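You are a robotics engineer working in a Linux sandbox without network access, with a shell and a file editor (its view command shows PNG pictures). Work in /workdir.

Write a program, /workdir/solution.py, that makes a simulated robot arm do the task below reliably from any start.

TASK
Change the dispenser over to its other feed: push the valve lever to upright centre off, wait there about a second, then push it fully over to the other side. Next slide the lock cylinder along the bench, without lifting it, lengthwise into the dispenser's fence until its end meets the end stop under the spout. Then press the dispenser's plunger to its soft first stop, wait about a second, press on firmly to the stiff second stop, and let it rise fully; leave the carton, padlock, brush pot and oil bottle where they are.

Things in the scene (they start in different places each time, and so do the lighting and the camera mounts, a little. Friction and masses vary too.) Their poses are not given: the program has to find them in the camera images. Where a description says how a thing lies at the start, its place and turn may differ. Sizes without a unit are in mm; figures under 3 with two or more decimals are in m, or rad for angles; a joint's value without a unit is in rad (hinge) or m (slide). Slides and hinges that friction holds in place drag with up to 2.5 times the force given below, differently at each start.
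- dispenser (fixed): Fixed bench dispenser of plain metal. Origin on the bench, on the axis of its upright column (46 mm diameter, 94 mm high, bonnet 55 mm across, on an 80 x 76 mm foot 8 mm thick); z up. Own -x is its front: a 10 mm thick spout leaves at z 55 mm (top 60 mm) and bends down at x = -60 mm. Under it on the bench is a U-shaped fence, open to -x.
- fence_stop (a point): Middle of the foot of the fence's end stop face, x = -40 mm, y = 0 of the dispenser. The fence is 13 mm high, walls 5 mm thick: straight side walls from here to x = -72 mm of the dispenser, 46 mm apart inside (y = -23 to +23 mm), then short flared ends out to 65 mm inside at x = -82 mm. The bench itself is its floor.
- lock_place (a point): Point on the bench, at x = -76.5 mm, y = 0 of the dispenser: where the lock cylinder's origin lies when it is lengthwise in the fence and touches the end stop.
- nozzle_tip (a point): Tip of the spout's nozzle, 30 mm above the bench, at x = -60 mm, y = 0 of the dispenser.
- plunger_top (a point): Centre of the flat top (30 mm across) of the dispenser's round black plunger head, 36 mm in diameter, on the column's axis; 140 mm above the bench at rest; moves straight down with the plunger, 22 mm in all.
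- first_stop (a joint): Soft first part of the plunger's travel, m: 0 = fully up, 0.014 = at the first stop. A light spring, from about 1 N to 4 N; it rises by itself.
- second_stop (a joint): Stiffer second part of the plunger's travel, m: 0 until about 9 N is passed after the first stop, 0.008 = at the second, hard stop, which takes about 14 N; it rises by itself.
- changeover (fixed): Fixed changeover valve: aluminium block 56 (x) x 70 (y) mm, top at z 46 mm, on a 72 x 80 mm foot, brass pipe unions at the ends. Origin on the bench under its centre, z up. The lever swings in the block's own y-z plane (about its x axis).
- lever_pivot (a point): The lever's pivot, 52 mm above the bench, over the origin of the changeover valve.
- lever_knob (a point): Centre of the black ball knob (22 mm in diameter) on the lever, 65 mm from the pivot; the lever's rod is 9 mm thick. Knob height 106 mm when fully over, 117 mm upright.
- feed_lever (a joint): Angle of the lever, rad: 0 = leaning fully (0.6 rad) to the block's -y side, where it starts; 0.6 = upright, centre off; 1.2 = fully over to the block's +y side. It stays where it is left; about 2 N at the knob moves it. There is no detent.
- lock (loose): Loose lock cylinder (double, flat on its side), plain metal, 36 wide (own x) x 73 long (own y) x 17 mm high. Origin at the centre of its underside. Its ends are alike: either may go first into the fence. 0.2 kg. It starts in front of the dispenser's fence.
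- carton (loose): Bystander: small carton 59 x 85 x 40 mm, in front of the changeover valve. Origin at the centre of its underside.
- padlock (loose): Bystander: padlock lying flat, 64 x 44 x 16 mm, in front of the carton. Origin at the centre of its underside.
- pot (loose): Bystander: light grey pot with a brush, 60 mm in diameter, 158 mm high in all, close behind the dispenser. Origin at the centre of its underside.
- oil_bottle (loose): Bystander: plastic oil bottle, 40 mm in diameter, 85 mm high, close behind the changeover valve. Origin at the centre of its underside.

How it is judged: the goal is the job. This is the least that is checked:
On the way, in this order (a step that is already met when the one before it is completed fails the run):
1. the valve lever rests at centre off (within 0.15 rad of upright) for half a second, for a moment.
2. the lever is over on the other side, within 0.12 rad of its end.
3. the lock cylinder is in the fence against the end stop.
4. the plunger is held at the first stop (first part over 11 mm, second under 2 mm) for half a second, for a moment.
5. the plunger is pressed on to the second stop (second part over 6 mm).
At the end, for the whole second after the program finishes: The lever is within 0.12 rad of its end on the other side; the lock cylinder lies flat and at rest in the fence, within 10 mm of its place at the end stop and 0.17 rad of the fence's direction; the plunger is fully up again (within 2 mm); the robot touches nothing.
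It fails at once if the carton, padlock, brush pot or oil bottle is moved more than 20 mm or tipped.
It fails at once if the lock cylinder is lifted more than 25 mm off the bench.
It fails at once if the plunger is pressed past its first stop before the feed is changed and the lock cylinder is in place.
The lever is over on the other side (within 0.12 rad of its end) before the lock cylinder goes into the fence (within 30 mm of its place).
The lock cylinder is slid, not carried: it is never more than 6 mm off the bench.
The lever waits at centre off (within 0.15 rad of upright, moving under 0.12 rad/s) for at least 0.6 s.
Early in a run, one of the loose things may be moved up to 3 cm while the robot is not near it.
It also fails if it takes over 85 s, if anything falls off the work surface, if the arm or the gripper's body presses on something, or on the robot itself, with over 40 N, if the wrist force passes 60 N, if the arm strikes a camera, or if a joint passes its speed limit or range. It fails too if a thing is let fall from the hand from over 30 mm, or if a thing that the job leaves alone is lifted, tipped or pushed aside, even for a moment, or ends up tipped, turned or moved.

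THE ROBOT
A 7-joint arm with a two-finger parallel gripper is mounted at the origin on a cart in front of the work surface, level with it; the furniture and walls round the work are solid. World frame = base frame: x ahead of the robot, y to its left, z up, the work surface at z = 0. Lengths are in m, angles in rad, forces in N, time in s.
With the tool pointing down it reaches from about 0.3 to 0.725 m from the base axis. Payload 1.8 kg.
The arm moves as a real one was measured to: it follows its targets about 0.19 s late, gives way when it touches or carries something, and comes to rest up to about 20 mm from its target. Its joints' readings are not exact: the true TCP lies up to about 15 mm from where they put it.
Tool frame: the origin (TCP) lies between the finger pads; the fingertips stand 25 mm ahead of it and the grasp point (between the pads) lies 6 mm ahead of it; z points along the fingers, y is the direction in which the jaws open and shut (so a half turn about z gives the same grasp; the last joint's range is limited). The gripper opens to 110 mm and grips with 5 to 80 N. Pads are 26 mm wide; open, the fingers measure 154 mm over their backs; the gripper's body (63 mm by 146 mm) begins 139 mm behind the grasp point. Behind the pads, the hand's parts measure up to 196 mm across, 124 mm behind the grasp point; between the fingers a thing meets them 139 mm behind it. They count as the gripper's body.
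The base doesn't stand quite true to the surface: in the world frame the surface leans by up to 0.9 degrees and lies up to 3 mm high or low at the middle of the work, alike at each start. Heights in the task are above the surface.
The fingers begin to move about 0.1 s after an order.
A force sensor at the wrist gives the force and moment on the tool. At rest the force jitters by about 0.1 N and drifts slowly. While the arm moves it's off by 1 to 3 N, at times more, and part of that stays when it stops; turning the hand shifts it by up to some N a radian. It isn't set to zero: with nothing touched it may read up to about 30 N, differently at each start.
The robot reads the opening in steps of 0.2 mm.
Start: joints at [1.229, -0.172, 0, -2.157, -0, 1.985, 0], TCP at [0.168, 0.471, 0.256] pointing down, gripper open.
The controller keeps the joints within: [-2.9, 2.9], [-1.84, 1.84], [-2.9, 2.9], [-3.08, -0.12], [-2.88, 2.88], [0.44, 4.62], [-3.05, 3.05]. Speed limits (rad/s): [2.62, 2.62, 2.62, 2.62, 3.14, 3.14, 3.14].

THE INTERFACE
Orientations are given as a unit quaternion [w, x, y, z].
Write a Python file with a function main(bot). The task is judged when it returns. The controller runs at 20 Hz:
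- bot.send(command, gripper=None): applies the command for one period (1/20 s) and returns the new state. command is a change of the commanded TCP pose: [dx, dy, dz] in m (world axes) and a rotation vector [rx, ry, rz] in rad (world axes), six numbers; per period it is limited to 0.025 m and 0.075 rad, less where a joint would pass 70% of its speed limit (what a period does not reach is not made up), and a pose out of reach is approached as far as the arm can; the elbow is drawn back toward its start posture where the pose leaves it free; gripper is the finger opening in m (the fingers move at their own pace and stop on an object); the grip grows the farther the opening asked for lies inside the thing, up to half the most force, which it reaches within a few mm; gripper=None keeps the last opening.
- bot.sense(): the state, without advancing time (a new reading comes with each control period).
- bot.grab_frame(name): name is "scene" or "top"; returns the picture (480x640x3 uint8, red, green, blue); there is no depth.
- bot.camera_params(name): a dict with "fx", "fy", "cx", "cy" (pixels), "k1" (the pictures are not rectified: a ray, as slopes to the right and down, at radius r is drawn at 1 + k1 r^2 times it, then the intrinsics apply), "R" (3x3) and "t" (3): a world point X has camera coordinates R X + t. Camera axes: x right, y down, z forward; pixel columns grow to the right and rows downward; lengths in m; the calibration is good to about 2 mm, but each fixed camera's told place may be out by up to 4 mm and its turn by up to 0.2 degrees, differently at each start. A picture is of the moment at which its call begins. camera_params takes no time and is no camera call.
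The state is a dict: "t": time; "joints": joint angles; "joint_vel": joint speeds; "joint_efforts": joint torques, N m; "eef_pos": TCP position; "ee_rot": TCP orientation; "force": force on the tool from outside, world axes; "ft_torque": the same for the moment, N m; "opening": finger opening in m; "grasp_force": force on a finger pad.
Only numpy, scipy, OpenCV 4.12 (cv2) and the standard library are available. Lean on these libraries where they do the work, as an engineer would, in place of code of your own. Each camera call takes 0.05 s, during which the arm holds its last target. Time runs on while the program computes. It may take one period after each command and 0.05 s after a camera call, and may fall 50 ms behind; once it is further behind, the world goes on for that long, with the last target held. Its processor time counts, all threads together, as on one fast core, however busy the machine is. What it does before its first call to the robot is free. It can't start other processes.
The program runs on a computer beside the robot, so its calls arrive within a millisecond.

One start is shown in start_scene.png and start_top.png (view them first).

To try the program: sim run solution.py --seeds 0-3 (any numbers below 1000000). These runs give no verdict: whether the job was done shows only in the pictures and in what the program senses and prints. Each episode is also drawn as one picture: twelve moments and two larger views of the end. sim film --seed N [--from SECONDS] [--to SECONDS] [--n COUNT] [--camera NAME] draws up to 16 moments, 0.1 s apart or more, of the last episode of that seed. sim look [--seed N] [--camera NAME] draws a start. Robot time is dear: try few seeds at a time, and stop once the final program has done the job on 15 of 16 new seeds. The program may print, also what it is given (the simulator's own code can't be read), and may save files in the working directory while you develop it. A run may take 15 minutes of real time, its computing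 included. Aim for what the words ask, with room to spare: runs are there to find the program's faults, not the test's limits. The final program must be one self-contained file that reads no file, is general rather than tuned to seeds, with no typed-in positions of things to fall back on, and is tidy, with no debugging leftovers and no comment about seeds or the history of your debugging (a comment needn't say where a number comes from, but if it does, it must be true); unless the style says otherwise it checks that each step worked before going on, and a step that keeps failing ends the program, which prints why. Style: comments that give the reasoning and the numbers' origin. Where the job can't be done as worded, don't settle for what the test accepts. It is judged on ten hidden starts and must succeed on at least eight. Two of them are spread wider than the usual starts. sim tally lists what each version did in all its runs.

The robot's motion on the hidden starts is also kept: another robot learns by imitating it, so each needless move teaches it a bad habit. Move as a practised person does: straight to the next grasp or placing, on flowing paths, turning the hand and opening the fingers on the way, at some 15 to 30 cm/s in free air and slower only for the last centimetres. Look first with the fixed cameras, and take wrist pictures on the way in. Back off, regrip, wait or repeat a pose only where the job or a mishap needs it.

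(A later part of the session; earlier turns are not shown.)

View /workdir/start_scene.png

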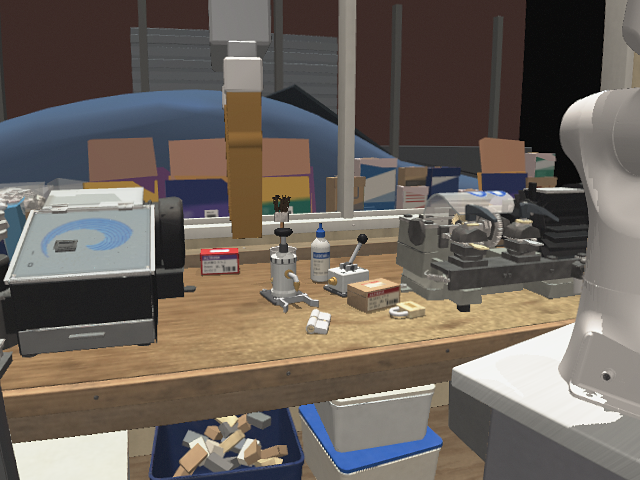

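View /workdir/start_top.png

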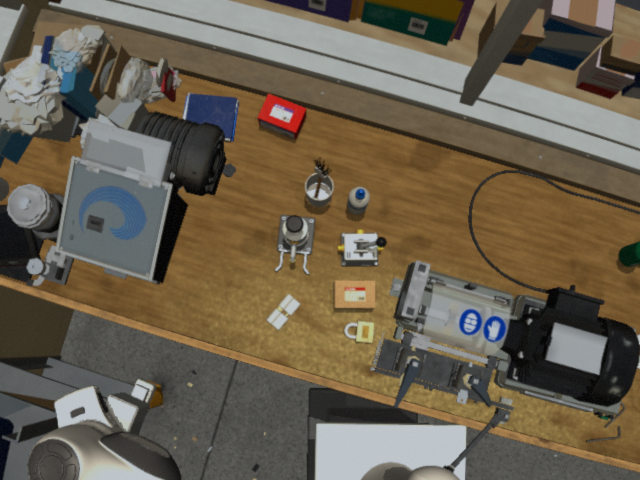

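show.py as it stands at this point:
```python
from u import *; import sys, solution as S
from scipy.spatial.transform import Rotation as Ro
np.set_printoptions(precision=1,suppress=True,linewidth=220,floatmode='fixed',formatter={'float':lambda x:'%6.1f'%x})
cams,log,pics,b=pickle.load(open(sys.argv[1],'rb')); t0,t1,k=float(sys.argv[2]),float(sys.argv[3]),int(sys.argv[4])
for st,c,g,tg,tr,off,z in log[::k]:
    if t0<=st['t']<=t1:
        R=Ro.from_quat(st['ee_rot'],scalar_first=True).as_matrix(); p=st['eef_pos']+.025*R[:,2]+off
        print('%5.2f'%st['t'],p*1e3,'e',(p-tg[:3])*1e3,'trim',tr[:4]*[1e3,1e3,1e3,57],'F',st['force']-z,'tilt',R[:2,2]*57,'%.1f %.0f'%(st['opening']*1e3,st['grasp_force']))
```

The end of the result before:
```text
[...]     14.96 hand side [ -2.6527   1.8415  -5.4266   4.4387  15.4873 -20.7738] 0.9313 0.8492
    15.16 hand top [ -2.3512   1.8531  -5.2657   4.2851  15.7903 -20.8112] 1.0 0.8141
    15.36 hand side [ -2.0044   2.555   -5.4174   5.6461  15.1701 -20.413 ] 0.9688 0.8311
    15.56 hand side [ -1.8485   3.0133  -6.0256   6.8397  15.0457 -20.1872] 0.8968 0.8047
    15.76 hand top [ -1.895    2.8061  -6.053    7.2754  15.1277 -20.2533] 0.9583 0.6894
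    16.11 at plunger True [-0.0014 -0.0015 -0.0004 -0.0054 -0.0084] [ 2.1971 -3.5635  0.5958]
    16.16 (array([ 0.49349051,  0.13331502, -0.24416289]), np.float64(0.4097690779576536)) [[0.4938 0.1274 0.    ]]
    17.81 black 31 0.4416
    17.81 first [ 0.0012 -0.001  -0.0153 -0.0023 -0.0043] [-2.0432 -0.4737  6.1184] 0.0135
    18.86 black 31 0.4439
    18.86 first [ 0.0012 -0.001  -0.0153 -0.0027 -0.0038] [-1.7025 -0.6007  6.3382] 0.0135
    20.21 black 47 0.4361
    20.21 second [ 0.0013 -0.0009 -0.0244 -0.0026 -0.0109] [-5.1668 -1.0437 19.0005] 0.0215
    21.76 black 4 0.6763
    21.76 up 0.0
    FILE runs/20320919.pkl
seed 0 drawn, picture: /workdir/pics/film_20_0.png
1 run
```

```bash
cd /workdir; python3 show.py runs/20320919.pkl 2.4 23 2
```

View /workdir/pics/film_20_0.png

```text
 2.51 [ 503.7  187.8  135.2] e [  -0.1   -3.0   18.2] trim [   2.6   -0.1   -2.2    0.3] F [  -0.8   -0.8   -1.3] tilt [  -1.7   -9.0] 7.9 0
 2.66 [ 503.9  187.7  117.6] e [   0.4   -1.3   12.5] trim [   2.6    0.8   -3.2    0.5] F [  -0.3    0.2   -0.9] tilt [  -1.8   -9.3] 7.9 0
 2.76 [ 503.5  187.8  109.3] e [   0.1   -0.2   10.7] trim [   2.5    1.2   -3.4    0.5] F [  -0.1    0.7   -0.8] tilt [  -1.8   -9.4] 7.9 0
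 2.91 [ 503.0  186.7   99.1] e [  -0.9   -4.5    0.0] trim [   2.5    1.5   -3.4    0.6] F [  -0.3   -0.5   -0.7] tilt [  -1.7   -9.4] 7.9 0
 3.01 [ 502.5  186.2   95.5] e [  -2.4  -11.9   -3.1] trim [   2.6    1.5   -3.2    0.6] F [  -0.4   -0.8   -0.4] tilt [  -1.8   -9.4] 7.9 0
 3.11 [ 501.9  188.9   94.7] e [  -4.1  -16.1   -4.3] trim [   2.7    1.5   -2.6    0.7] F [   0.1   -0.0   -0.5] tilt [  -1.8   -9.3] 7.9 0
 3.21 [ 501.5  194.5   95.4] e [  -5.6  -17.3   -5.3] trim [   3.0    1.4   -1.8    0.6] F [  -0.9   -3.9   -0.0] tilt [  -1.6   -9.1] 7.9 2
 3.31 [ 502.6  197.7   97.5] e [  -5.4  -19.9   -4.7] trim [   3.5    1.4   -1.2    0.5] F [  -2.9   -4.5    0.7] tilt [  -1.5   -9.0] 7.9 2
 3.41 [ 503.0  201.0   99.2] e [  -5.8  -21.9   -3.6] trim [   3.9    1.3   -0.7    0.3] F [  -3.5   -5.5    2.6] tilt [  -1.5   -9.0] 7.9 3
 3.51 [ 503.7  205.4  101.5] e [  -5.8  -22.1   -2.1] trim [   4.4    1.2   -0.3    0.2] F [  -3.0   -4.7    2.3] tilt [  -1.4   -9.0] 7.9 3
 3.66 [ 505.4  213.1  104.3] e [  -4.9  -19.6   -0.6] trim [   4.8    1.2   -0.2    0.0] F [  -3.0   -4.2    2.0] tilt [  -1.3   -9.0] 7.9 2
 3.81 [ 507.9  220.3  105.4] e [  -2.8  -15.3   -0.6] trim [   5.1    1.1   -0.4   -0.1] F [  -1.6   -2.8   -0.0] tilt [  -1.1   -8.9] 7.9 1
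 3.96 [ 509.3  225.0  104.9] e [  -1.7  -11.8   -1.8] trim [   5.1    1.1   -0.4   -0.2] F [  -2.7   -3.0    2.1] tilt [  -1.1   -9.0] 7.9 2
 4.06 [ 509.7  226.5  105.3] e [  -1.3  -10.3   -1.4] trim [   5.1    1.1   -0.3   -0.3] F [  -2.9   -2.9    1.9] tilt [  -1.2   -9.0] 7.9 2
 4.16 [ 509.7  227.4  105.7] e [  -1.2   -9.5   -1.0] trim [   5.1    1.1   -0.3   -0.3] F [  -2.8   -3.4    1.3] tilt [  -1.2   -9.0] 7.9 2
 4.26 [ 509.7  227.8  105.7] e [  -1.2   -9.0   -1.0] trim [   5.1    1.1   -0.3   -0.3] F [  -2.5   -3.1    1.3] tilt [  -1.3   -9.0] 7.9 2
 4.36 [ 509.8  227.9  105.6] e [  -1.2   -8.9   -1.1] trim [   5.1    1.1   -0.3   -0.3] F [  -2.7   -2.8    1.3] tilt [  -1.3   -8.9] 7.9 2
 4.46 [ 509.7  228.0  105.6] e [  -1.2   -8.8   -1.1] trim [   5.1    1.1   -0.3   -0.3] F [  -2.7   -3.0    1.5] tilt [  -1.3   -8.9] 7.9 2
 4.56 [ 509.7  228.2  105.6] e [  -1.2   -8.6   -1.1] trim [   5.1    1.1   -0.3   -0.3] F [  -2.5   -2.7    1.4] tilt [  -1.3   -8.8] 7.9 2
 4.66 [ 509.7  228.4  105.6] e [  -1.2   -8.4   -1.1] trim [   5.1    1.1   -0.3   -0.3] F [  -2.7   -3.1    1.7] tilt [  -1.4   -8.8] 7.9 2
 4.76 [ 509.7  228.7  105.6] e [  -1.2   -8.1   -1.1] trim [   5.1    1.1   -0.3   -0.3] F [  -2.7   -3.0    1.4] tilt [  -1.4   -8.7] 7.9 2
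 4.86 [ 509.7  229.0  105.6] e [  -1.2   -7.8   -1.1] trim [   5.1    1.1   -0.3   -0.3] F [  -2.7   -3.0    1.4] tilt [  -1.4   -8.7] 7.9 2
 4.96 [ 509.7  229.2  105.6] e [  -1.2   -7.6   -1.1] trim [   5.1    1.1   -0.3   -0.3] F [  -2.6   -2.9    1.5] tilt [  -1.4   -8.6] 7.9 2
 5.06 [ 509.7  229.4  105.6] e [  -1.2   -7.4   -1.1] trim [   5.1    1.1   -0.3   -0.3] F [  -2.6   -3.0    1.3] tilt [  -1.4   -8.6] 7.9 2
 5.21 [ 509.7  229.7  105.6] e [  -1.8  -11.0   -1.2] trim [   5.1    1.1   -0.2   -0.3] F [  -2.5   -3.2    1.3] tilt [  -1.4   -8.5] 7.9 2
 5.31 [ 509.8  230.7  105.9] e [  -2.8  -16.5   -0.1] trim [   5.1    1.1    0.1   -0.3] F [  -2.3   -3.6    0.9] tilt [  -1.5   -8.5] 7.9 2
 5.41 [ 510.1  233.8  106.1] e [  -3.5  -20.3    0.5] trim [   5.1    1.1    0.2   -0.3] F [  -2.5   -3.2    1.0] tilt [  -1.4   -8.5] 7.9 2
 5.51 [ 510.9  239.3  106.2] e [  -3.8  -21.8    1.6] trim [   5.1    1.1    0.2   -0.4] F [  -2.4   -3.8    1.5] tilt [  -1.4   -8.5] 7.9 2
 5.61 [ 511.9  245.9  105.7] e [  -3.8  -21.7    2.9] trim [   5.2    1.1    0.1   -0.4] F [  -2.1   -2.9    1.4] tilt [  -1.3   -8.5] 7.9 2
 5.71 [ 513.0  252.7  104.3] e [  -3.4  -19.6    2.7] trim [   5.2    1.1   -0.1   -0.4] F [  -1.9   -3.6    1.5] tilt [  -1.3   -8.5] 7.9 2
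 5.81 [ 514.0  258.8  102.4] e [  -2.9  -16.6    2.8] trim [   5.2    1.1   -0.2   -0.4] F [  -2.0   -2.5    1.1] tilt [  -1.3   -8.5] 7.9 2
 5.91 [ 514.9  263.6  100.2] e [  -2.4  -14.8    3.9] trim [   5.3    1.1   -0.2   -0.4] F [  -2.4   -2.7    1.4] tilt [  -1.4   -8.5] 7.9 2
 6.01 [ 515.0  265.4   98.3] e [  -2.8  -16.0    4.7] trim [   5.3    1.1   -0.2   -0.4] F [  -2.8   -5.3    4.9] tilt [  -1.6   -8.7] 7.9 4
 6.11 [ 515.3  265.3   98.0] e [  -3.0  -19.0    4.6] trim [   5.3    1.1   -0.5   -0.4] F [  -3.4   -6.0    5.2] tilt [  -1.7   -8.8] 7.9 4
 6.21 [ 515.3  265.6   98.1] e [  -3.5  -21.7    4.7] trim [   5.3    1.1   -1.2   -0.4] F [  -3.5   -6.9    5.1] tilt [  -1.9   -9.0] 7.9 4
 6.41 [ 515.5  262.2   96.7] e [   0.3   -3.1   -3.1] trim [   4.7   -3.8   -6.3   -0.2] F [  -0.8   -0.9    0.1] tilt [  -2.2   -9.2] 7.9 0
 6.51 [ 517.1  260.1   95.2] e [   2.0   -4.1  -10.7] trim [   4.6   -3.0   -5.9   -0.1] F [  -1.0   -0.5   -0.5] tilt [  -2.1   -9.0] 7.9 0
 6.61 [ 517.8  259.0   95.0] e [   3.0   -3.3  -24.7] trim [   4.2   -1.9   -4.7    0.0] F [  -0.3    0.1   -0.8] tilt [  -2.0   -9.0] 7.9 0
 6.71 [ 519.0  259.0   97.6] e [   4.6   -1.6  -41.6] trim [   3.4   -1.1   -2.9    0.1] F [  -0.3   -0.1   -1.5] tilt [  -1.8   -8.9] 7.9 0
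 6.81 [ 522.0  260.3  107.2] e [   8.7    1.2  -45.8] trim [   2.4   -0.7   -1.0    0.1] F [   0.1   -0.6   -1.9] tilt [  -1.3   -8.5] 7.9 0
 6.91 [ 523.2  260.1  124.3] e [  12.6    4.1  -34.5] trim [   1.3   -0.5    1.3    0.2] F [  -0.9    0.8   -0.1] tilt [  -0.9   -8.2] 7.9 0
 7.01 [ 522.4  258.6  142.6] e [  15.9    7.3  -17.3] trim [   0.2   -0.5    2.9    0.1] F [  -0.1    0.1    1.3] tilt [  -0.8   -7.9] 7.9 0
 7.11 [ 519.2  256.1  155.9] e [  17.6   10.4   -4.1] trim [  -0.3   -0.5    2.7   -0.0] F [  -0.5    0.7    1.3] tilt [  -1.0   -7.3] 17.0 0
 7.21 [ 515.8  252.9  162.4] e [  19.0   12.7    2.4] trim [  -0.4   -0.4    2.1   -0.1] F [  -0.1    0.4    1.3] tilt [  -1.5   -6.7] 50.3 0
 7.31 [ 511.6  247.9  162.4] e [  19.7   13.2    2.4] trim [  -0.6   -0.4    1.5   -0.1] F [   1.0    0.4    0.4] tilt [  -2.1   -6.2] 58.7 0
 7.41 [ 505.7  240.9  159.6] e [  18.6   11.7   -0.4] trim [  -0.7   -0.4    1.1   -0.2] F [   0.6    0.4    0.2] tilt [  -3.1   -5.7] 59.9 0
 7.51 [ 499.2  233.5  157.1] e [  16.9    9.8   -2.9] trim [  -0.7   -0.4    0.8   -0.2] F [   1.1   -0.1   -0.8] tilt [  -3.9   -5.3] 59.9 0
 7.61 [ 492.7  226.5  156.1] e [  15.3    8.4   -3.9] trim [  -0.7   -0.3    0.7   -0.2] F [   1.6   -0.7   -0.9] tilt [  -4.6   -4.9] 60.1 0
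 7.71 [ 487.5  220.6  156.2] e [  14.8    8.0   -3.8] trim [  -0.7   -0.2    0.6   -0.3] F [   1.7   -0.4   -0.3] tilt [  -4.8   -4.2] 60.1 0
 7.81 [ 482.6  215.1  156.8] e [  14.8    7.9   -3.2] trim [  -0.7   -0.2    0.5   -0.3] F [   2.7   -0.9   -0.5] tilt [  -4.8   -3.6] 60.1 0
 7.91 [ 477.7  209.6  157.3] e [  14.7    8.0   -2.7] trim [  -0.6   -0.1    0.4   -0.3] F [   2.2   -0.7    0.5] tilt [  -4.6   -2.9] 60.1 0
 8.01 [ 472.7  204.0  157.5] e [  14.5    7.9   -2.5] trim [  -0.6   -0.1    0.4   -0.3] F [   2.2   -2.4   -0.2] tilt [  -4.4   -2.4] 60.1 0
 8.11 [ 467.6  198.2  157.4] e [  14.3    7.6   -2.6] trim [  -0.6   -0.1    0.3   -0.3] F [   2.6   -2.5    0.4] tilt [  -4.1   -1.9] 60.1 0
 8.21 [ 462.5  192.3  157.2] e [  14.0    7.3   -2.8] trim [  -0.6   -0.1    0.3   -0.3] F [   1.8   -2.1    0.4] tilt [  -3.7   -1.5] 60.1 0
 8.36 [ 454.9  184.5  157.5] e [  13.7    7.8   -2.2] trim [  -0.6   -0.0    0.3   -0.3] F [   2.4   -4.3    0.1] tilt [  -3.3   -1.0] 60.1 0
 8.51 [ 446.9  177.3  157.0] e [  14.2   10.2    7.0] trim [  -0.6   -0.0    0.2   -0.3] F [   2.3   -3.1   -0.1] tilt [  -2.8   -0.5] 60.1 0
 8.61 [ 441.5  172.9  154.9] e [  15.0   13.0   19.8] trim [  -0.5   -0.1    0.2   -0.4] F [   2.7   -4.6    0.6] tilt [  -2.5   -0.2] 60.1 0
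 8.76 [ 431.7  164.5  141.4] e [  14.6   15.3   30.0] trim [  -0.5   -0.1    0.0   -0.4] F [   3.4   -4.1    1.1] tilt [  -2.0    0.0] 60.1 0
 8.91 [ 421.0  154.5  117.3] e [  13.1   15.8   30.4] trim [  -0.5   -0.2   -0.1   -0.4] F [   1.7   -6.0   -0.0] tilt [  -1.7    0.0] 60.1 0
 9.01 [ 413.1  147.4  100.5] e [   9.1   13.2   31.9] trim [  -0.4   -0.3   -0.2   -0.4] F [   2.2   -5.1    1.1] tilt [  -1.6   -0.2] 60.1 0
 9.16 [ 402.6  137.3   75.8] e [  -0.2    4.5   37.2] trim [  -0.4   -0.3   -0.4   -0.4] F [   1.2   -5.9    0.5] tilt [  -1.2   -0.4] 60.1 0
 9.31 [ 397.4  132.8   50.4] e [  -5.4    0.0   27.3] trim [  -0.2   -0.4   -1.0   -0.4] F [   1.0   -6.6   -0.7] tilt [  -0.7   -0.4] 60.1 0
 9.41 [ 394.6  131.1   34.8] e [  -8.2   -1.6   17.6] trim [   0.9   -0.3   -2.6   -0.5] F [   0.6   -5.9    0.5] tilt [  -0.8   -0.5] 60.1 0
 9.56 [ 394.7  130.9   18.3] e [  -8.1   -1.9   10.2] trim [   2.5    0.1   -3.5   -0.5] F [   1.7   -5.5   -0.3] tilt [  -0.9   -0.7] 60.1 0
 9.71 [ 396.3  131.3    7.7] e [  -6.4   -1.5    4.7] trim [   4.0    0.4   -3.8   -0.5] F [   1.4   -5.5   -0.4] tilt [  -0.7   -0.7] 60.1 0
 9.81 [ 396.7  131.2    2.5] e [  -6.0   -1.5   -0.5] trim [   5.2    0.7   -3.6   -0.4] F [   1.3   -5.8   -0.1] tilt [  -0.7   -0.8] 60.1 0
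 9.91 [ 397.2  131.2   -0.5] e [  -5.6   -1.6   -3.5] trim [   6.4    1.1   -3.1   -0.4] F [   0.2   -5.7    1.8] tilt [  -0.8   -0.8] 60.1 1
10.01 [ 398.4  131.6   -0.3] e [  -4.3   -1.1   -3.3] trim [   7.5    1.4   -2.3   -0.3] F [   0.7   -5.6    0.6] tilt [  -0.7   -0.8] 59.9 0
10.11 [ 400.4  132.3    0.8] e [  -2.3   -0.5   -2.2] trim [   8.3    1.6   -1.7   -0.3] F [   1.3   -5.6    0.4] tilt [  -0.5   -0.7] 60.1 0
10.21 [ 402.3  132.7    1.6] e [  -0.5   -0.1   -1.4] trim [   8.5    1.6   -1.5   -0.3] F [   1.2   -5.5    0.1] tilt [  -0.4   -0.7] 60.1 0
10.31 [ 403.4  133.0    2.1] e [   0.7    0.2   -0.9] trim [   8.5    1.6   -1.5   -0.3] F [   1.4   -6.0    0.0] tilt [  -0.3   -0.7] 44.3 0
10.41 [ 403.8  133.1    2.2] e [   1.1    0.4   -0.8] trim [   8.5    1.6   -1.5   -0.3] F [   1.6   -5.4    0.2] tilt [  -0.3   -0.7] 34.5 1
10.51 [ 404.1  133.2    2.3] e [   1.3    0.2   -0.7] trim [   8.5    1.6   -1.8   -0.3] F [   1.3   -5.5    0.7] tilt [  -0.3   -0.7] 31.2 40
10.61 [ 404.0  133.2    2.3] e [   1.0   -1.0   -0.7] trim [   8.2    1.5   -2.5   -0.2] F [   1.2   -6.3    0.7] tilt [  -0.3   -0.7] 31.2 40
10.71 [ 403.9  133.7    2.2] e [   0.5   -2.6   -0.8] trim [   7.9    1.5   -3.1   -0.1] F [   1.3   -6.6    1.5] tilt [  -0.3   -0.7] 31.2 40
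10.81 [ 403.6  135.0    2.2] e [  -0.3   -3.1   -0.8] trim [   7.4    1.5   -3.5    0.2] F [   1.0   -6.7    1.8] tilt [  -0.3   -0.7] 31.2 40
10.91 [ 403.4  136.8    2.2] e [  -1.1   -3.0   -0.8] trim [   6.9    1.4   -3.8    0.5] F [   2.0   -6.3    1.8] tilt [  -0.3   -0.7] 31.2 40
11.01 [ 403.2  138.6    2.2] e [  -1.8   -2.8   -0.8] trim [   6.5    1.4   -4.2    0.9] F [   1.4   -6.0    2.1] tilt [  -0.2   -0.7] 31.2 40
11.11 [ 403.2  140.1    2.2] e [  -2.4   -2.7   -0.8] trim [   6.2    1.4   -4.5    1.2] F [   1.2   -6.1    2.1] tilt [  -0.2   -0.7] 31.2 40
11.21 [ 403.3  141.6    2.2] e [  -3.0   -2.6   -0.8] trim [   6.1    1.4   -4.7    1.4] F [   1.2   -5.1    2.1] tilt [  -0.2   -0.7] 31.2 40
11.31 [ 403.6  142.8    2.2] e [  -3.4   -2.5   -0.8] trim [   6.0    1.4   -4.9    1.6] F [   1.4   -5.8    2.6] tilt [  -0.2   -0.7] 31.2 40
11.41 [ 404.1  144.0    2.2] e [  -3.8   -2.3   -0.8] trim [   6.0    1.4   -5.0    1.7] F [   2.0   -6.0    2.2] tilt [  -0.2   -0.6] 31.2 40
11.51 [ 404.7  145.1    2.3] e [  -4.1   -2.0   -0.7] trim [   6.0    1.5   -5.2    1.8] F [   1.8   -5.2    2.1] tilt [  -0.1   -0.6] 31.2 40
11.61 [ 405.5  146.0    2.3] e [  -4.3   -1.7   -0.7] trim [   6.0    1.5   -5.3    1.9] F [   1.3   -5.2    2.9] tilt [  -0.1   -0.6] 31.2 40
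11.71 [ 406.4  146.8    2.3] e [  -4.5   -1.3   -0.7] trim [   6.1    1.5   -5.3    1.9] F [   1.6   -4.9    3.3] tilt [  -0.1   -0.6] 31.2 40
11.81 [ 407.5  147.4    2.4] e [  -4.7   -1.0   -0.6] trim [   6.1    1.5   -5.2    1.9] F [   1.5   -4.7    3.0] tilt [  -0.0   -0.6] 31.2 40
11.91 [ 408.8  147.7    2.4] e [  -4.9   -0.5   -0.6] trim [   6.2    1.5   -5.2    1.9] F [   2.0   -4.5    3.4] tilt [   0.0   -0.6] 31.2 40
12.01 [ 410.2  147.8    2.5] e [  -5.4    0.1   -0.5] trim [   6.2    1.4   -5.2    1.9] F [   1.7   -4.5    2.3] tilt [   0.1   -0.6] 31.2 40
12.11 [ 411.8  147.5    2.5] e [  -8.5    1.3   -0.5] trim [   6.3    1.4   -5.3    1.9] F [   1.8   -3.9    2.8] tilt [   0.1   -0.6] 31.2 40
12.21 [ 414.4  146.9    2.6] e [ -16.2    3.3   -0.4] trim [   6.7    1.4   -5.4    1.9] F [   1.0   -3.7    2.8] tilt [   0.2   -0.5] 31.2 40
12.31 [ 419.7  145.7    2.7] e [ -21.5    4.8   -0.3] trim [   7.3    1.3   -5.7    1.9] F [   1.1   -3.3    1.8] tilt [   0.3   -0.5] 31.2 40
12.41 [ 428.9  144.1    2.9] e [ -22.9    5.9   -0.1] trim [   8.0    1.0   -6.1    1.7] F [   0.7   -2.7    1.7] tilt [   0.6   -0.4] 31.2 40
12.51 [ 440.9  142.2    3.0] e [ -17.5    5.7    0.0] trim [   8.8    0.5   -6.3    1.5] F [   1.3   -2.2    2.5] tilt [   0.9   -0.3] 31.2 40
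12.61 [ 453.4  140.2    3.2] e [  -8.4    4.6    0.2] trim [   9.6   -0.0   -6.3    1.3] F [   1.5   -2.9    4.6] tilt [   1.3   -0.2] 31.2 40
12.71 [ 462.9  137.9    3.3] e [  -2.2    3.5    0.3] trim [   9.7   -0.6   -5.5    1.1] F [   1.6   -4.1    5.0] tilt [   1.6   -0.2] 31.2 40
12.81 [ 469.2  136.4    3.4] e [   0.7    3.0    0.4] trim [   9.0   -0.9   -4.9    1.0] F [   1.7   -2.9    4.9] tilt [   1.7   -0.2] 31.2 40
12.91 [ 471.0  135.7    3.4] e [  -0.9    3.3    0.4] trim [   7.9   -1.2   -4.0    0.9] F [  -0.8   -1.5    4.9] tilt [   1.5   -0.3] 31.5 40
13.01 [ 471.0  135.7    3.4] e [  -4.2    4.1    0.4] trim [   7.3   -1.6   -3.4    0.8] F [  -1.0   -1.7    5.2] tilt [   1.2   -0.3] 31.5 40
13.11 [ 471.1  135.6    3.4] e [  -7.5    4.9    0.4] trim [   7.4   -2.3   -2.9    0.7] F [  -1.8   -1.0    4.7] tilt [   1.1   -0.4] 31.5 40
13.21 [ 471.2  135.5    3.4] e [  -9.8    5.4    0.4] trim [   8.1   -3.0   -2.4    0.6] F [  -2.8   -0.5    4.8] tilt [   0.8   -0.5] 31.5 40
13.31 [ 471.3  135.4    3.4] e [  -9.8    5.3    0.4] trim [   9.4   -3.9   -1.9    0.5] F [  -3.7    0.1    4.8] tilt [   0.5   -0.5] 31.5 40
13.41 [ 471.4  135.3    3.4] e [  -9.8    5.2    0.4] trim [  11.2   -5.0   -1.3    0.4] F [  -4.5    0.3    4.7] tilt [   0.3   -0.5] 31.5 40
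13.51 [ 471.4  135.2    3.4] e [  -9.7    5.1    0.4] trim [  13.1   -6.0   -0.8    0.3] F [  -5.0    1.1    4.8] tilt [   0.1   -0.5] 31.5 40
13.61 [ 471.5  135.1    3.4] e [  -9.7    5.0    0.4] trim [  15.1   -7.0   -0.2    0.3] F [  -5.4    1.6    4.6] tilt [  -0.1   -0.5] 31.2 40
13.71 [ 471.5  135.0    3.4] e [  -9.6    4.9    0.4] trim [  17.0   -8.0    0.2    0.2] F [  -6.1    1.7    4.6] tilt [  -0.3   -0.5] 31.2 40
13.81 [ 471.6  134.8    3.4] e [  -9.6    4.8    0.4] trim [  18.9   -9.0    0.7    0.2] F [  -7.0    2.2    4.5] tilt [  -0.5   -0.4] 31.2 40
13.91 [ 471.4  134.6    3.3] e [  -0.2   -0.2   -0.1] trim [   2.3   -7.3    0.3   -0.0] F [  -5.2    1.6    5.3] tilt [  -0.7   -0.4] 31.5 40
14.01 [ 471.6  133.6    2.5] e [   0.0   -1.3   -0.9] trim [   2.3   -7.3    0.3   -0.0] F [   2.6   -3.2    0.4] tilt [  -0.6   -0.4] 46.6 0
14.11 [ 471.7  131.6    1.5] e [   0.1   -3.3   -3.0] trim [   2.3   -7.3    0.3   -0.0] F [   2.6   -3.4    0.3] tilt [  -0.5   -0.4] 49.6 0
14.21 [ 471.5  130.3    1.0] e [  -0.1   -4.5  -10.2] trim [   2.3   -6.5    0.7    0.0] F [   2.5   -3.7    0.3] tilt [  -0.5   -0.4] 49.9 0
14.31 [ 472.0  130.3    1.8] e [   0.4   -4.6  -23.5] trim [   2.2   -5.6    1.6    0.1] F [   2.2   -3.3   -0.5] tilt [  -0.4   -0.3] 50.1 0
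14.46 [ 476.6  131.9    9.1] e [   5.0   -2.9  -50.0] trim [   1.8   -4.4    2.4    0.2] F [   3.1   -3.5   -1.2] tilt [   0.4   -0.1] 50.1 0
14.61 [ 477.6  132.4   33.7] e [   6.0   -2.5  -64.4] trim [   1.2   -3.3    2.5    0.1] F [   2.7   -3.8   -0.3] tilt [   0.4   -0.1] 50.1 0
14.71 [ 479.4  132.9   59.2] e [   7.8   -1.9  -64.8] trim [   0.8   -2.4    2.4    0.1] F [   2.7   -3.6   -0.8] tilt [   0.6    0.0] 50.1 0
14.86 [ 479.9  134.5  104.7] e [   6.3    0.2  -48.8] trim [   0.4   -1.8    2.4    0.1] F [   2.3   -3.7    0.1] tilt [   0.9    0.2] 13.5 0
15.01 [ 479.2  135.2  144.2] e [  -9.6    5.1  -20.9] trim [  -0.1   -1.4    2.9    0.1] F [   2.0   -4.2    1.6] tilt [   1.3    0.3] 8.2 0
15.11 [ 481.6  135.8  161.4] e [ -27.4   11.2   -5.5] trim [  -0.3   -1.5    3.2    0.1] F [   1.1   -2.6    1.9] tilt [   1.7    0.4] 7.9 0
15.26 [ 495.8  132.8  173.8] e [ -47.8   17.7    5.3] trim [   0.1   -1.4    2.5    0.1] F [   0.9   -2.9    0.6] tilt [   2.2    0.6] 7.9 0
15.41 [ 523.9  123.0  176.6] e [ -39.4   13.3   13.4] trim [   0.6   -1.4    1.7    0.1] F [   3.2   -4.1    2.2] tilt [   2.5    0.6] 7.9 0
15.51 [ 543.5  115.6  173.1] e [ -23.4    6.9   19.1] trim [   2.6   -2.0    0.4    0.2] F [   3.4   -4.0    1.4] tilt [   2.5    0.4] 7.9 0
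15.66 [ 560.5  108.1  158.4] e [  -7.3   -0.4   12.2] trim [   4.4   -2.3   -0.9    0.3] F [   4.7   -4.4   -0.2] tilt [   1.7   -0.0] 7.9 0
15.81 [ 563.5  106.4  143.5] e [  -4.5   -2.0    0.5] trim [   5.5   -2.1   -1.5    0.5] F [   3.0   -3.7   -0.3] tilt [   0.5   -0.4] 7.9 0
15.91 [ 563.9  106.4  138.2] e [  -4.1   -2.0   -4.8] trim [   6.3   -1.7   -0.7    0.6] F [   2.3   -2.9    0.4] tilt [   0.2   -0.5] 7.9 1
16.01 [ 564.6  106.6  137.7] e [  -3.3   -1.9   -5.3] trim [   7.1   -1.3    0.4    0.7] F [   1.4   -3.4    1.4] tilt [   0.2   -0.5] 7.9 1
16.11 [ 566.6  106.9  139.6] e [  -1.4   -1.5   -3.4] trim [   7.7   -0.9    1.4    0.8] F [   2.2   -3.6    0.6] tilt [   0.4   -0.4] 7.9 0
16.26 [ 569.1  107.4  141.9] e [   1.1   -1.0    1.8] trim [   7.8   -0.8    1.8    0.8] F [   0.9    0.3   -0.6] tilt [   0.7   -0.4] 7.9 0
16.36 [ 569.4  107.5  142.2] e [   1.4   -0.9    4.9] trim [   7.8   -0.8    1.8    0.8] F [   0.8    0.2   -0.6] tilt [   0.7   -0.4] 7.9 0
16.46 [ 569.1  107.4  141.2] e [   1.2   -1.0    6.7] trim [   7.8   -0.8    1.8    0.8] F [   0.7   -0.1   -0.4] tilt [   0.6   -0.4] 7.9 0
16.56 [ 568.6  107.3  139.3] e [   0.6   -1.1    7.5] trim [   7.8   -0.8    1.8    0.8] F [   0.6    0.0    0.1] tilt [   0.4   -0.4] 7.9 1
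16.66 [ 568.8  107.3  137.4] e [   0.8   -1.1    8.1] trim [   7.8   -0.8    1.8    0.8] F [   0.3    0.2    0.8] tilt [   0.4   -0.4] 7.9 1
16.76 [ 568.8  107.3  135.7] e [   0.9   -1.1    8.7] trim [   7.8   -0.8    1.8    0.8] F [  -0.0    0.4    1.0] tilt [   0.3   -0.5] 7.9 1
16.86 [ 568.9  107.3  134.1] e [   0.9   -1.1    9.3] trim [   7.8   -0.8    1.8    0.8] F [   0.0   -0.2    1.5] tilt [   0.2   -0.5] 7.9 1
16.96 [ 569.0  107.3  132.6] e [   1.0   -1.1    9.8] trim [   7.8   -0.8    1.8    0.8] F [  -0.5   -0.3    1.6] tilt [   0.2   -0.5] 7.9 1
17.06 [ 569.0  107.4  131.2] e [   1.1   -1.1   10.2] trim [   7.8   -0.8    1.8    0.8] F [  -0.4   -0.2    2.3] tilt [   0.1   -0.5] 7.9 1
17.16 [ 569.0  107.3  129.7] e [   1.1   -1.1   10.4] trim [   7.8   -0.8    1.8    0.8] F [  -0.8   -0.0    2.5] tilt [   0.1   -0.5] 7.9 1
17.26 [ 569.0  107.3  128.3] e [   1.1   -1.1   10.7] trim [   7.8   -0.8    1.8    0.8] F [  -0.7   -0.2    2.6] tilt [   0.1   -0.5] 7.9 2
17.36 [ 569.1  107.4  127.1] e [   1.1   -1.0   11.0] trim [   7.8   -0.8    1.8    0.8] F [  -1.0   -0.5    2.6] tilt [   0.1   -0.5] 7.9 2
17.46 [ 569.1  107.4  125.9] e [   1.1   -1.0   11.4] trim [   7.8   -0.8    1.8    0.8] F [  -0.9   -0.2    2.8] tilt [   0.1   -0.5] 7.9 2
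17.56 [ 569.1  107.4  124.8] e [   1.1   -1.0   11.8] trim [   7.8   -0.8    1.8    0.8] F [  -1.5   -0.4    4.6] tilt [   0.1   -0.5] 7.9 3
17.66 [ 569.1  107.4  124.7] e [   1.2   -1.0   12.2] trim [   7.8   -0.8    1.8    0.8] F [  -1.9   -0.3    5.8] tilt [   0.1   -0.5] 7.9 4
17.76 [ 569.1  107.4  124.7] e [   1.2   -1.0   12.5] trim [   7.8   -0.8    1.8    0.8] F [  -2.0   -0.5    6.1] tilt [   0.1   -0.5] 7.9 3
17.91 [ 569.1  107.4  124.7] e [   1.2   -1.0   12.5] trim [   7.8   -0.8    1.8    0.8] F [  -2.0   -0.4    5.8] tilt [   0.1   -0.5] 7.9 3
18.01 [ 569.1  107.4  124.7] e [   1.2   -1.0   12.5] trim [   7.8   -0.8    1.8    0.8] F [  -1.9   -0.6    6.2] tilt [   0.1   -0.5] 7.9 3
18.11 [ 569.1  107.4  124.7] e [   1.2   -1.0   12.5] trim [   7.8   -0.8    1.8    0.8] F [  -1.8   -0.4    6.0] tilt [   0.1   -0.5] 7.9 3
18.21 [ 569.1  107.4  124.7] e [   1.2   -1.0   12.5] trim [   7.8   -0.8    1.8    0.8] F [  -2.2   -0.4    5.9] tilt [   0.1   -0.4] 7.9 3
18.31 [ 569.1  107.4  124.7] e [   1.2   -1.0   12.5] trim [   7.8   -0.8    1.8    0.8] F [  -1.9   -0.7    6.4] tilt [   0.1   -0.4] 7.9 3
18.41 [ 569.1  107.4  124.7] e [   1.2   -1.0   12.5] trim [   7.8   -0.8    1.8    0.8] F [  -1.8   -0.6    6.1] tilt [   0.1   -0.4] 7.9 3
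18.51 [ 569.1  107.4  124.7] e [   1.2   -1.0   12.5] trim [   7.8   -0.8    1.8    0.8] F [  -1.9   -0.4    6.2] tilt [   0.1   -0.4] 7.9 3
18.61 [ 569.1  107.4  124.7] e [   1.1   -1.0   12.5] trim [   7.8   -0.8    1.8    0.8] F [  -2.1   -0.8    6.2] tilt [   0.1   -0.4] 7.9 3
18.71 [ 569.1  107.4  124.7] e [   1.1   -1.0   12.5] trim [   7.8   -0.8    1.8    0.8] F [  -1.8   -0.4    6.2] tilt [   0.1   -0.4] 7.9 3
18.81 [ 569.1  107.4  124.7] e [   1.2   -1.0   12.5] trim [   7.8   -0.8    1.8    0.8] F [  -1.7   -0.6    6.3] tilt [   0.1   -0.4] 7.9 3
18.96 [ 569.1  107.4  124.7] e [   1.2   -1.0   15.5] trim [   7.8   -0.8    1.8    0.8] F [  -1.9   -0.7    6.3] tilt [   0.1   -0.4] 7.9 3
19.06 [ 569.2  107.4  124.5] e [   1.2   -1.0   18.3] trim [   7.8   -0.8    1.8    0.8] F [  -2.5   -0.8    7.9] tilt [   0.1   -0.4] 7.9 4
19.16 [ 569.2  107.4  124.2] e [   1.2   -1.0   21.0] trim [   7.8   -0.8    1.8    0.8] F [  -2.7   -0.7    8.6] tilt [   0.2   -0.4] 7.9 5
19.26 [ 569.1  107.4  123.3] e [   1.2   -1.0   23.1] trim [   7.8   -0.8    1.8    0.8] F [  -2.8   -0.6    9.0] tilt [   0.2   -0.4] 7.9 5
19.36 [ 569.1  107.5  122.0] e [   1.2   -1.0   24.8] trim [   7.8   -0.8    1.8    0.8] F [  -3.0   -0.9    9.1] tilt [   0.3   -0.4] 7.9 5
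19.46 [ 569.1  107.5  120.6] e [   1.2   -1.0   26.4] trim [   7.8   -0.8    1.8    0.8] F [  -2.9   -0.6   10.7] tilt [   0.4   -0.3] 7.9 6
19.56 [ 569.2  107.5  119.1] e [   1.2   -0.9   27.8] trim [   7.8   -0.8    1.8    0.8] F [  -2.7   -0.8   11.7] tilt [   0.5   -0.3] 7.9 6
19.66 [ 569.2  107.5  117.5] e [   1.2   -0.9   29.3] trim [   7.8   -0.8    1.8    0.8] F [  -3.4   -0.3   12.5] tilt [   0.5   -0.3] 7.9 7
19.76 [ 569.2  107.5  116.0] e [   1.2   -0.9   30.8] trim [   7.8   -0.8    1.8    0.8] F [  -3.7   -0.8   14.1] tilt [   0.5   -0.3] 7.9 8
19.86 [ 569.3  107.6  115.8] e [   1.3   -0.9   33.0] trim [   7.8   -0.8    1.8    0.8] F [  -4.7   -1.1   17.8] tilt [   0.6   -0.3] 7.9 9
19.96 [ 569.3  107.5  115.7] e [   1.3   -0.9   34.7] trim [   7.8   -0.8    1.8    0.8] F [  -5.0   -1.1   18.2] tilt [   0.6   -0.3] 7.9 9
20.06 [ 569.3  107.6  115.6] e [   1.3   -0.9   34.6] trim [   7.8   -0.8    1.8    0.8] F [  -5.1   -1.3   19.1] tilt [   0.6   -0.3] 7.9 10
20.16 [ 569.3  107.6  115.6] e [   1.3   -0.9   34.6] trim [   7.8   -0.8    1.8    0.8] F [  -5.2   -1.0   19.0] tilt [   0.6   -0.3] 7.9 10
20.31 [ 569.3  107.6  115.6] e [   1.3   -0.9   31.1] trim [   7.7   -0.7   -1.7    0.8] F [  -5.6   -0.9   19.1] tilt [   0.6   -0.3] 7.9 10
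20.41 [ 569.3  107.6  115.6] e [   1.3   -0.9   21.7] trim [   7.4   -0.5   -8.4    0.8] F [  -5.6   -0.9   19.2] tilt [   0.6   -0.3] 7.9 10
20.51 [ 569.3  107.6  115.6] e [   1.3   -0.8   11.7] trim [   7.0   -0.4  -13.8    0.8] F [  -5.2   -1.3   19.0] tilt [   0.6   -0.3] 7.9 10
20.61 [ 569.4  107.6  115.8] e [   1.4   -0.8    1.9] trim [   6.4   -0.2  -17.0    0.8] F [  -5.2   -1.4   16.8] tilt [   0.6   -0.3] 7.9 9
20.71 [ 569.5  107.7  116.1] e [   1.5   -0.7   -7.8] trim [   5.9   -0.1  -18.3    0.8] F [  -4.9   -1.3   13.2] tilt [   0.6   -0.3] 7.9 7
20.81 [ 569.7  107.8  116.9] e [   1.7   -0.7  -17.0] trim [   5.3    0.1  -18.1    0.8] F [  -6.0   -1.9   12.0] tilt [   0.7   -0.2] 7.9 7
20.91 [ 569.5  107.7  119.9] e [   1.6   -0.7  -24.0] trim [   4.8    0.2  -16.3    0.8] F [  -4.4   -1.8    9.4] tilt [   0.8   -0.2] 7.9 6
21.01 [ 569.4  107.8  125.7] e [   1.5   -0.6  -28.2] trim [   4.3    0.3  -13.7    0.8] F [  -1.6   -0.5    2.9] tilt [   1.0   -0.2] 7.9 2
21.11 [ 571.0  108.7  131.6] e [   3.1    0.3  -32.3] trim [   3.8    0.3  -10.5    0.8] F [   0.0   -0.7    1.6] tilt [   1.3   -0.1] 7.9 1
21.21 [ 572.5  109.8  138.6] e [   4.5    1.3  -35.3] trim [   3.0    0.2   -6.8    0.7] F [   0.5   -0.4   -0.2] tilt [   1.4   -0.1] 7.9 0
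21.31 [ 573.9  110.9  147.9] e [   6.0    2.4  -34.7] trim [   2.1   -0.1   -2.9    0.7] F [   0.5    0.3   -1.8] tilt [   1.4   -0.0] 7.9 0
21.41 [ 574.6  111.5  159.6] e [   6.6    3.1  -25.4] trim [   0.9   -0.5    1.0    0.7] F [   0.7    1.4   -0.5] tilt [   1.4   -0.0] 7.9 0
21.51 [ 574.6  111.6  171.5] e [   6.6    3.2  -13.5] trim [  -0.4   -1.2    4.5    0.7] F [   0.5    0.6   -0.7] tilt [   1.6    0.0] 7.9 0
21.61 [ 573.7  111.3  180.3] e [   5.8    2.8   -4.7] trim [  -1.7   -1.8    6.5    0.6] F [   0.7    0.6   -0.2] tilt [   1.7    0.1] 7.9 0
21.71 [ 572.3  110.7  185.0] e [   4.3    2.3    0.0] trim [  -2.8   -2.3    7.1    0.6] F [   0.5    0.1   -0.5] tilt [   1.7    0.1] 7.9 0
```

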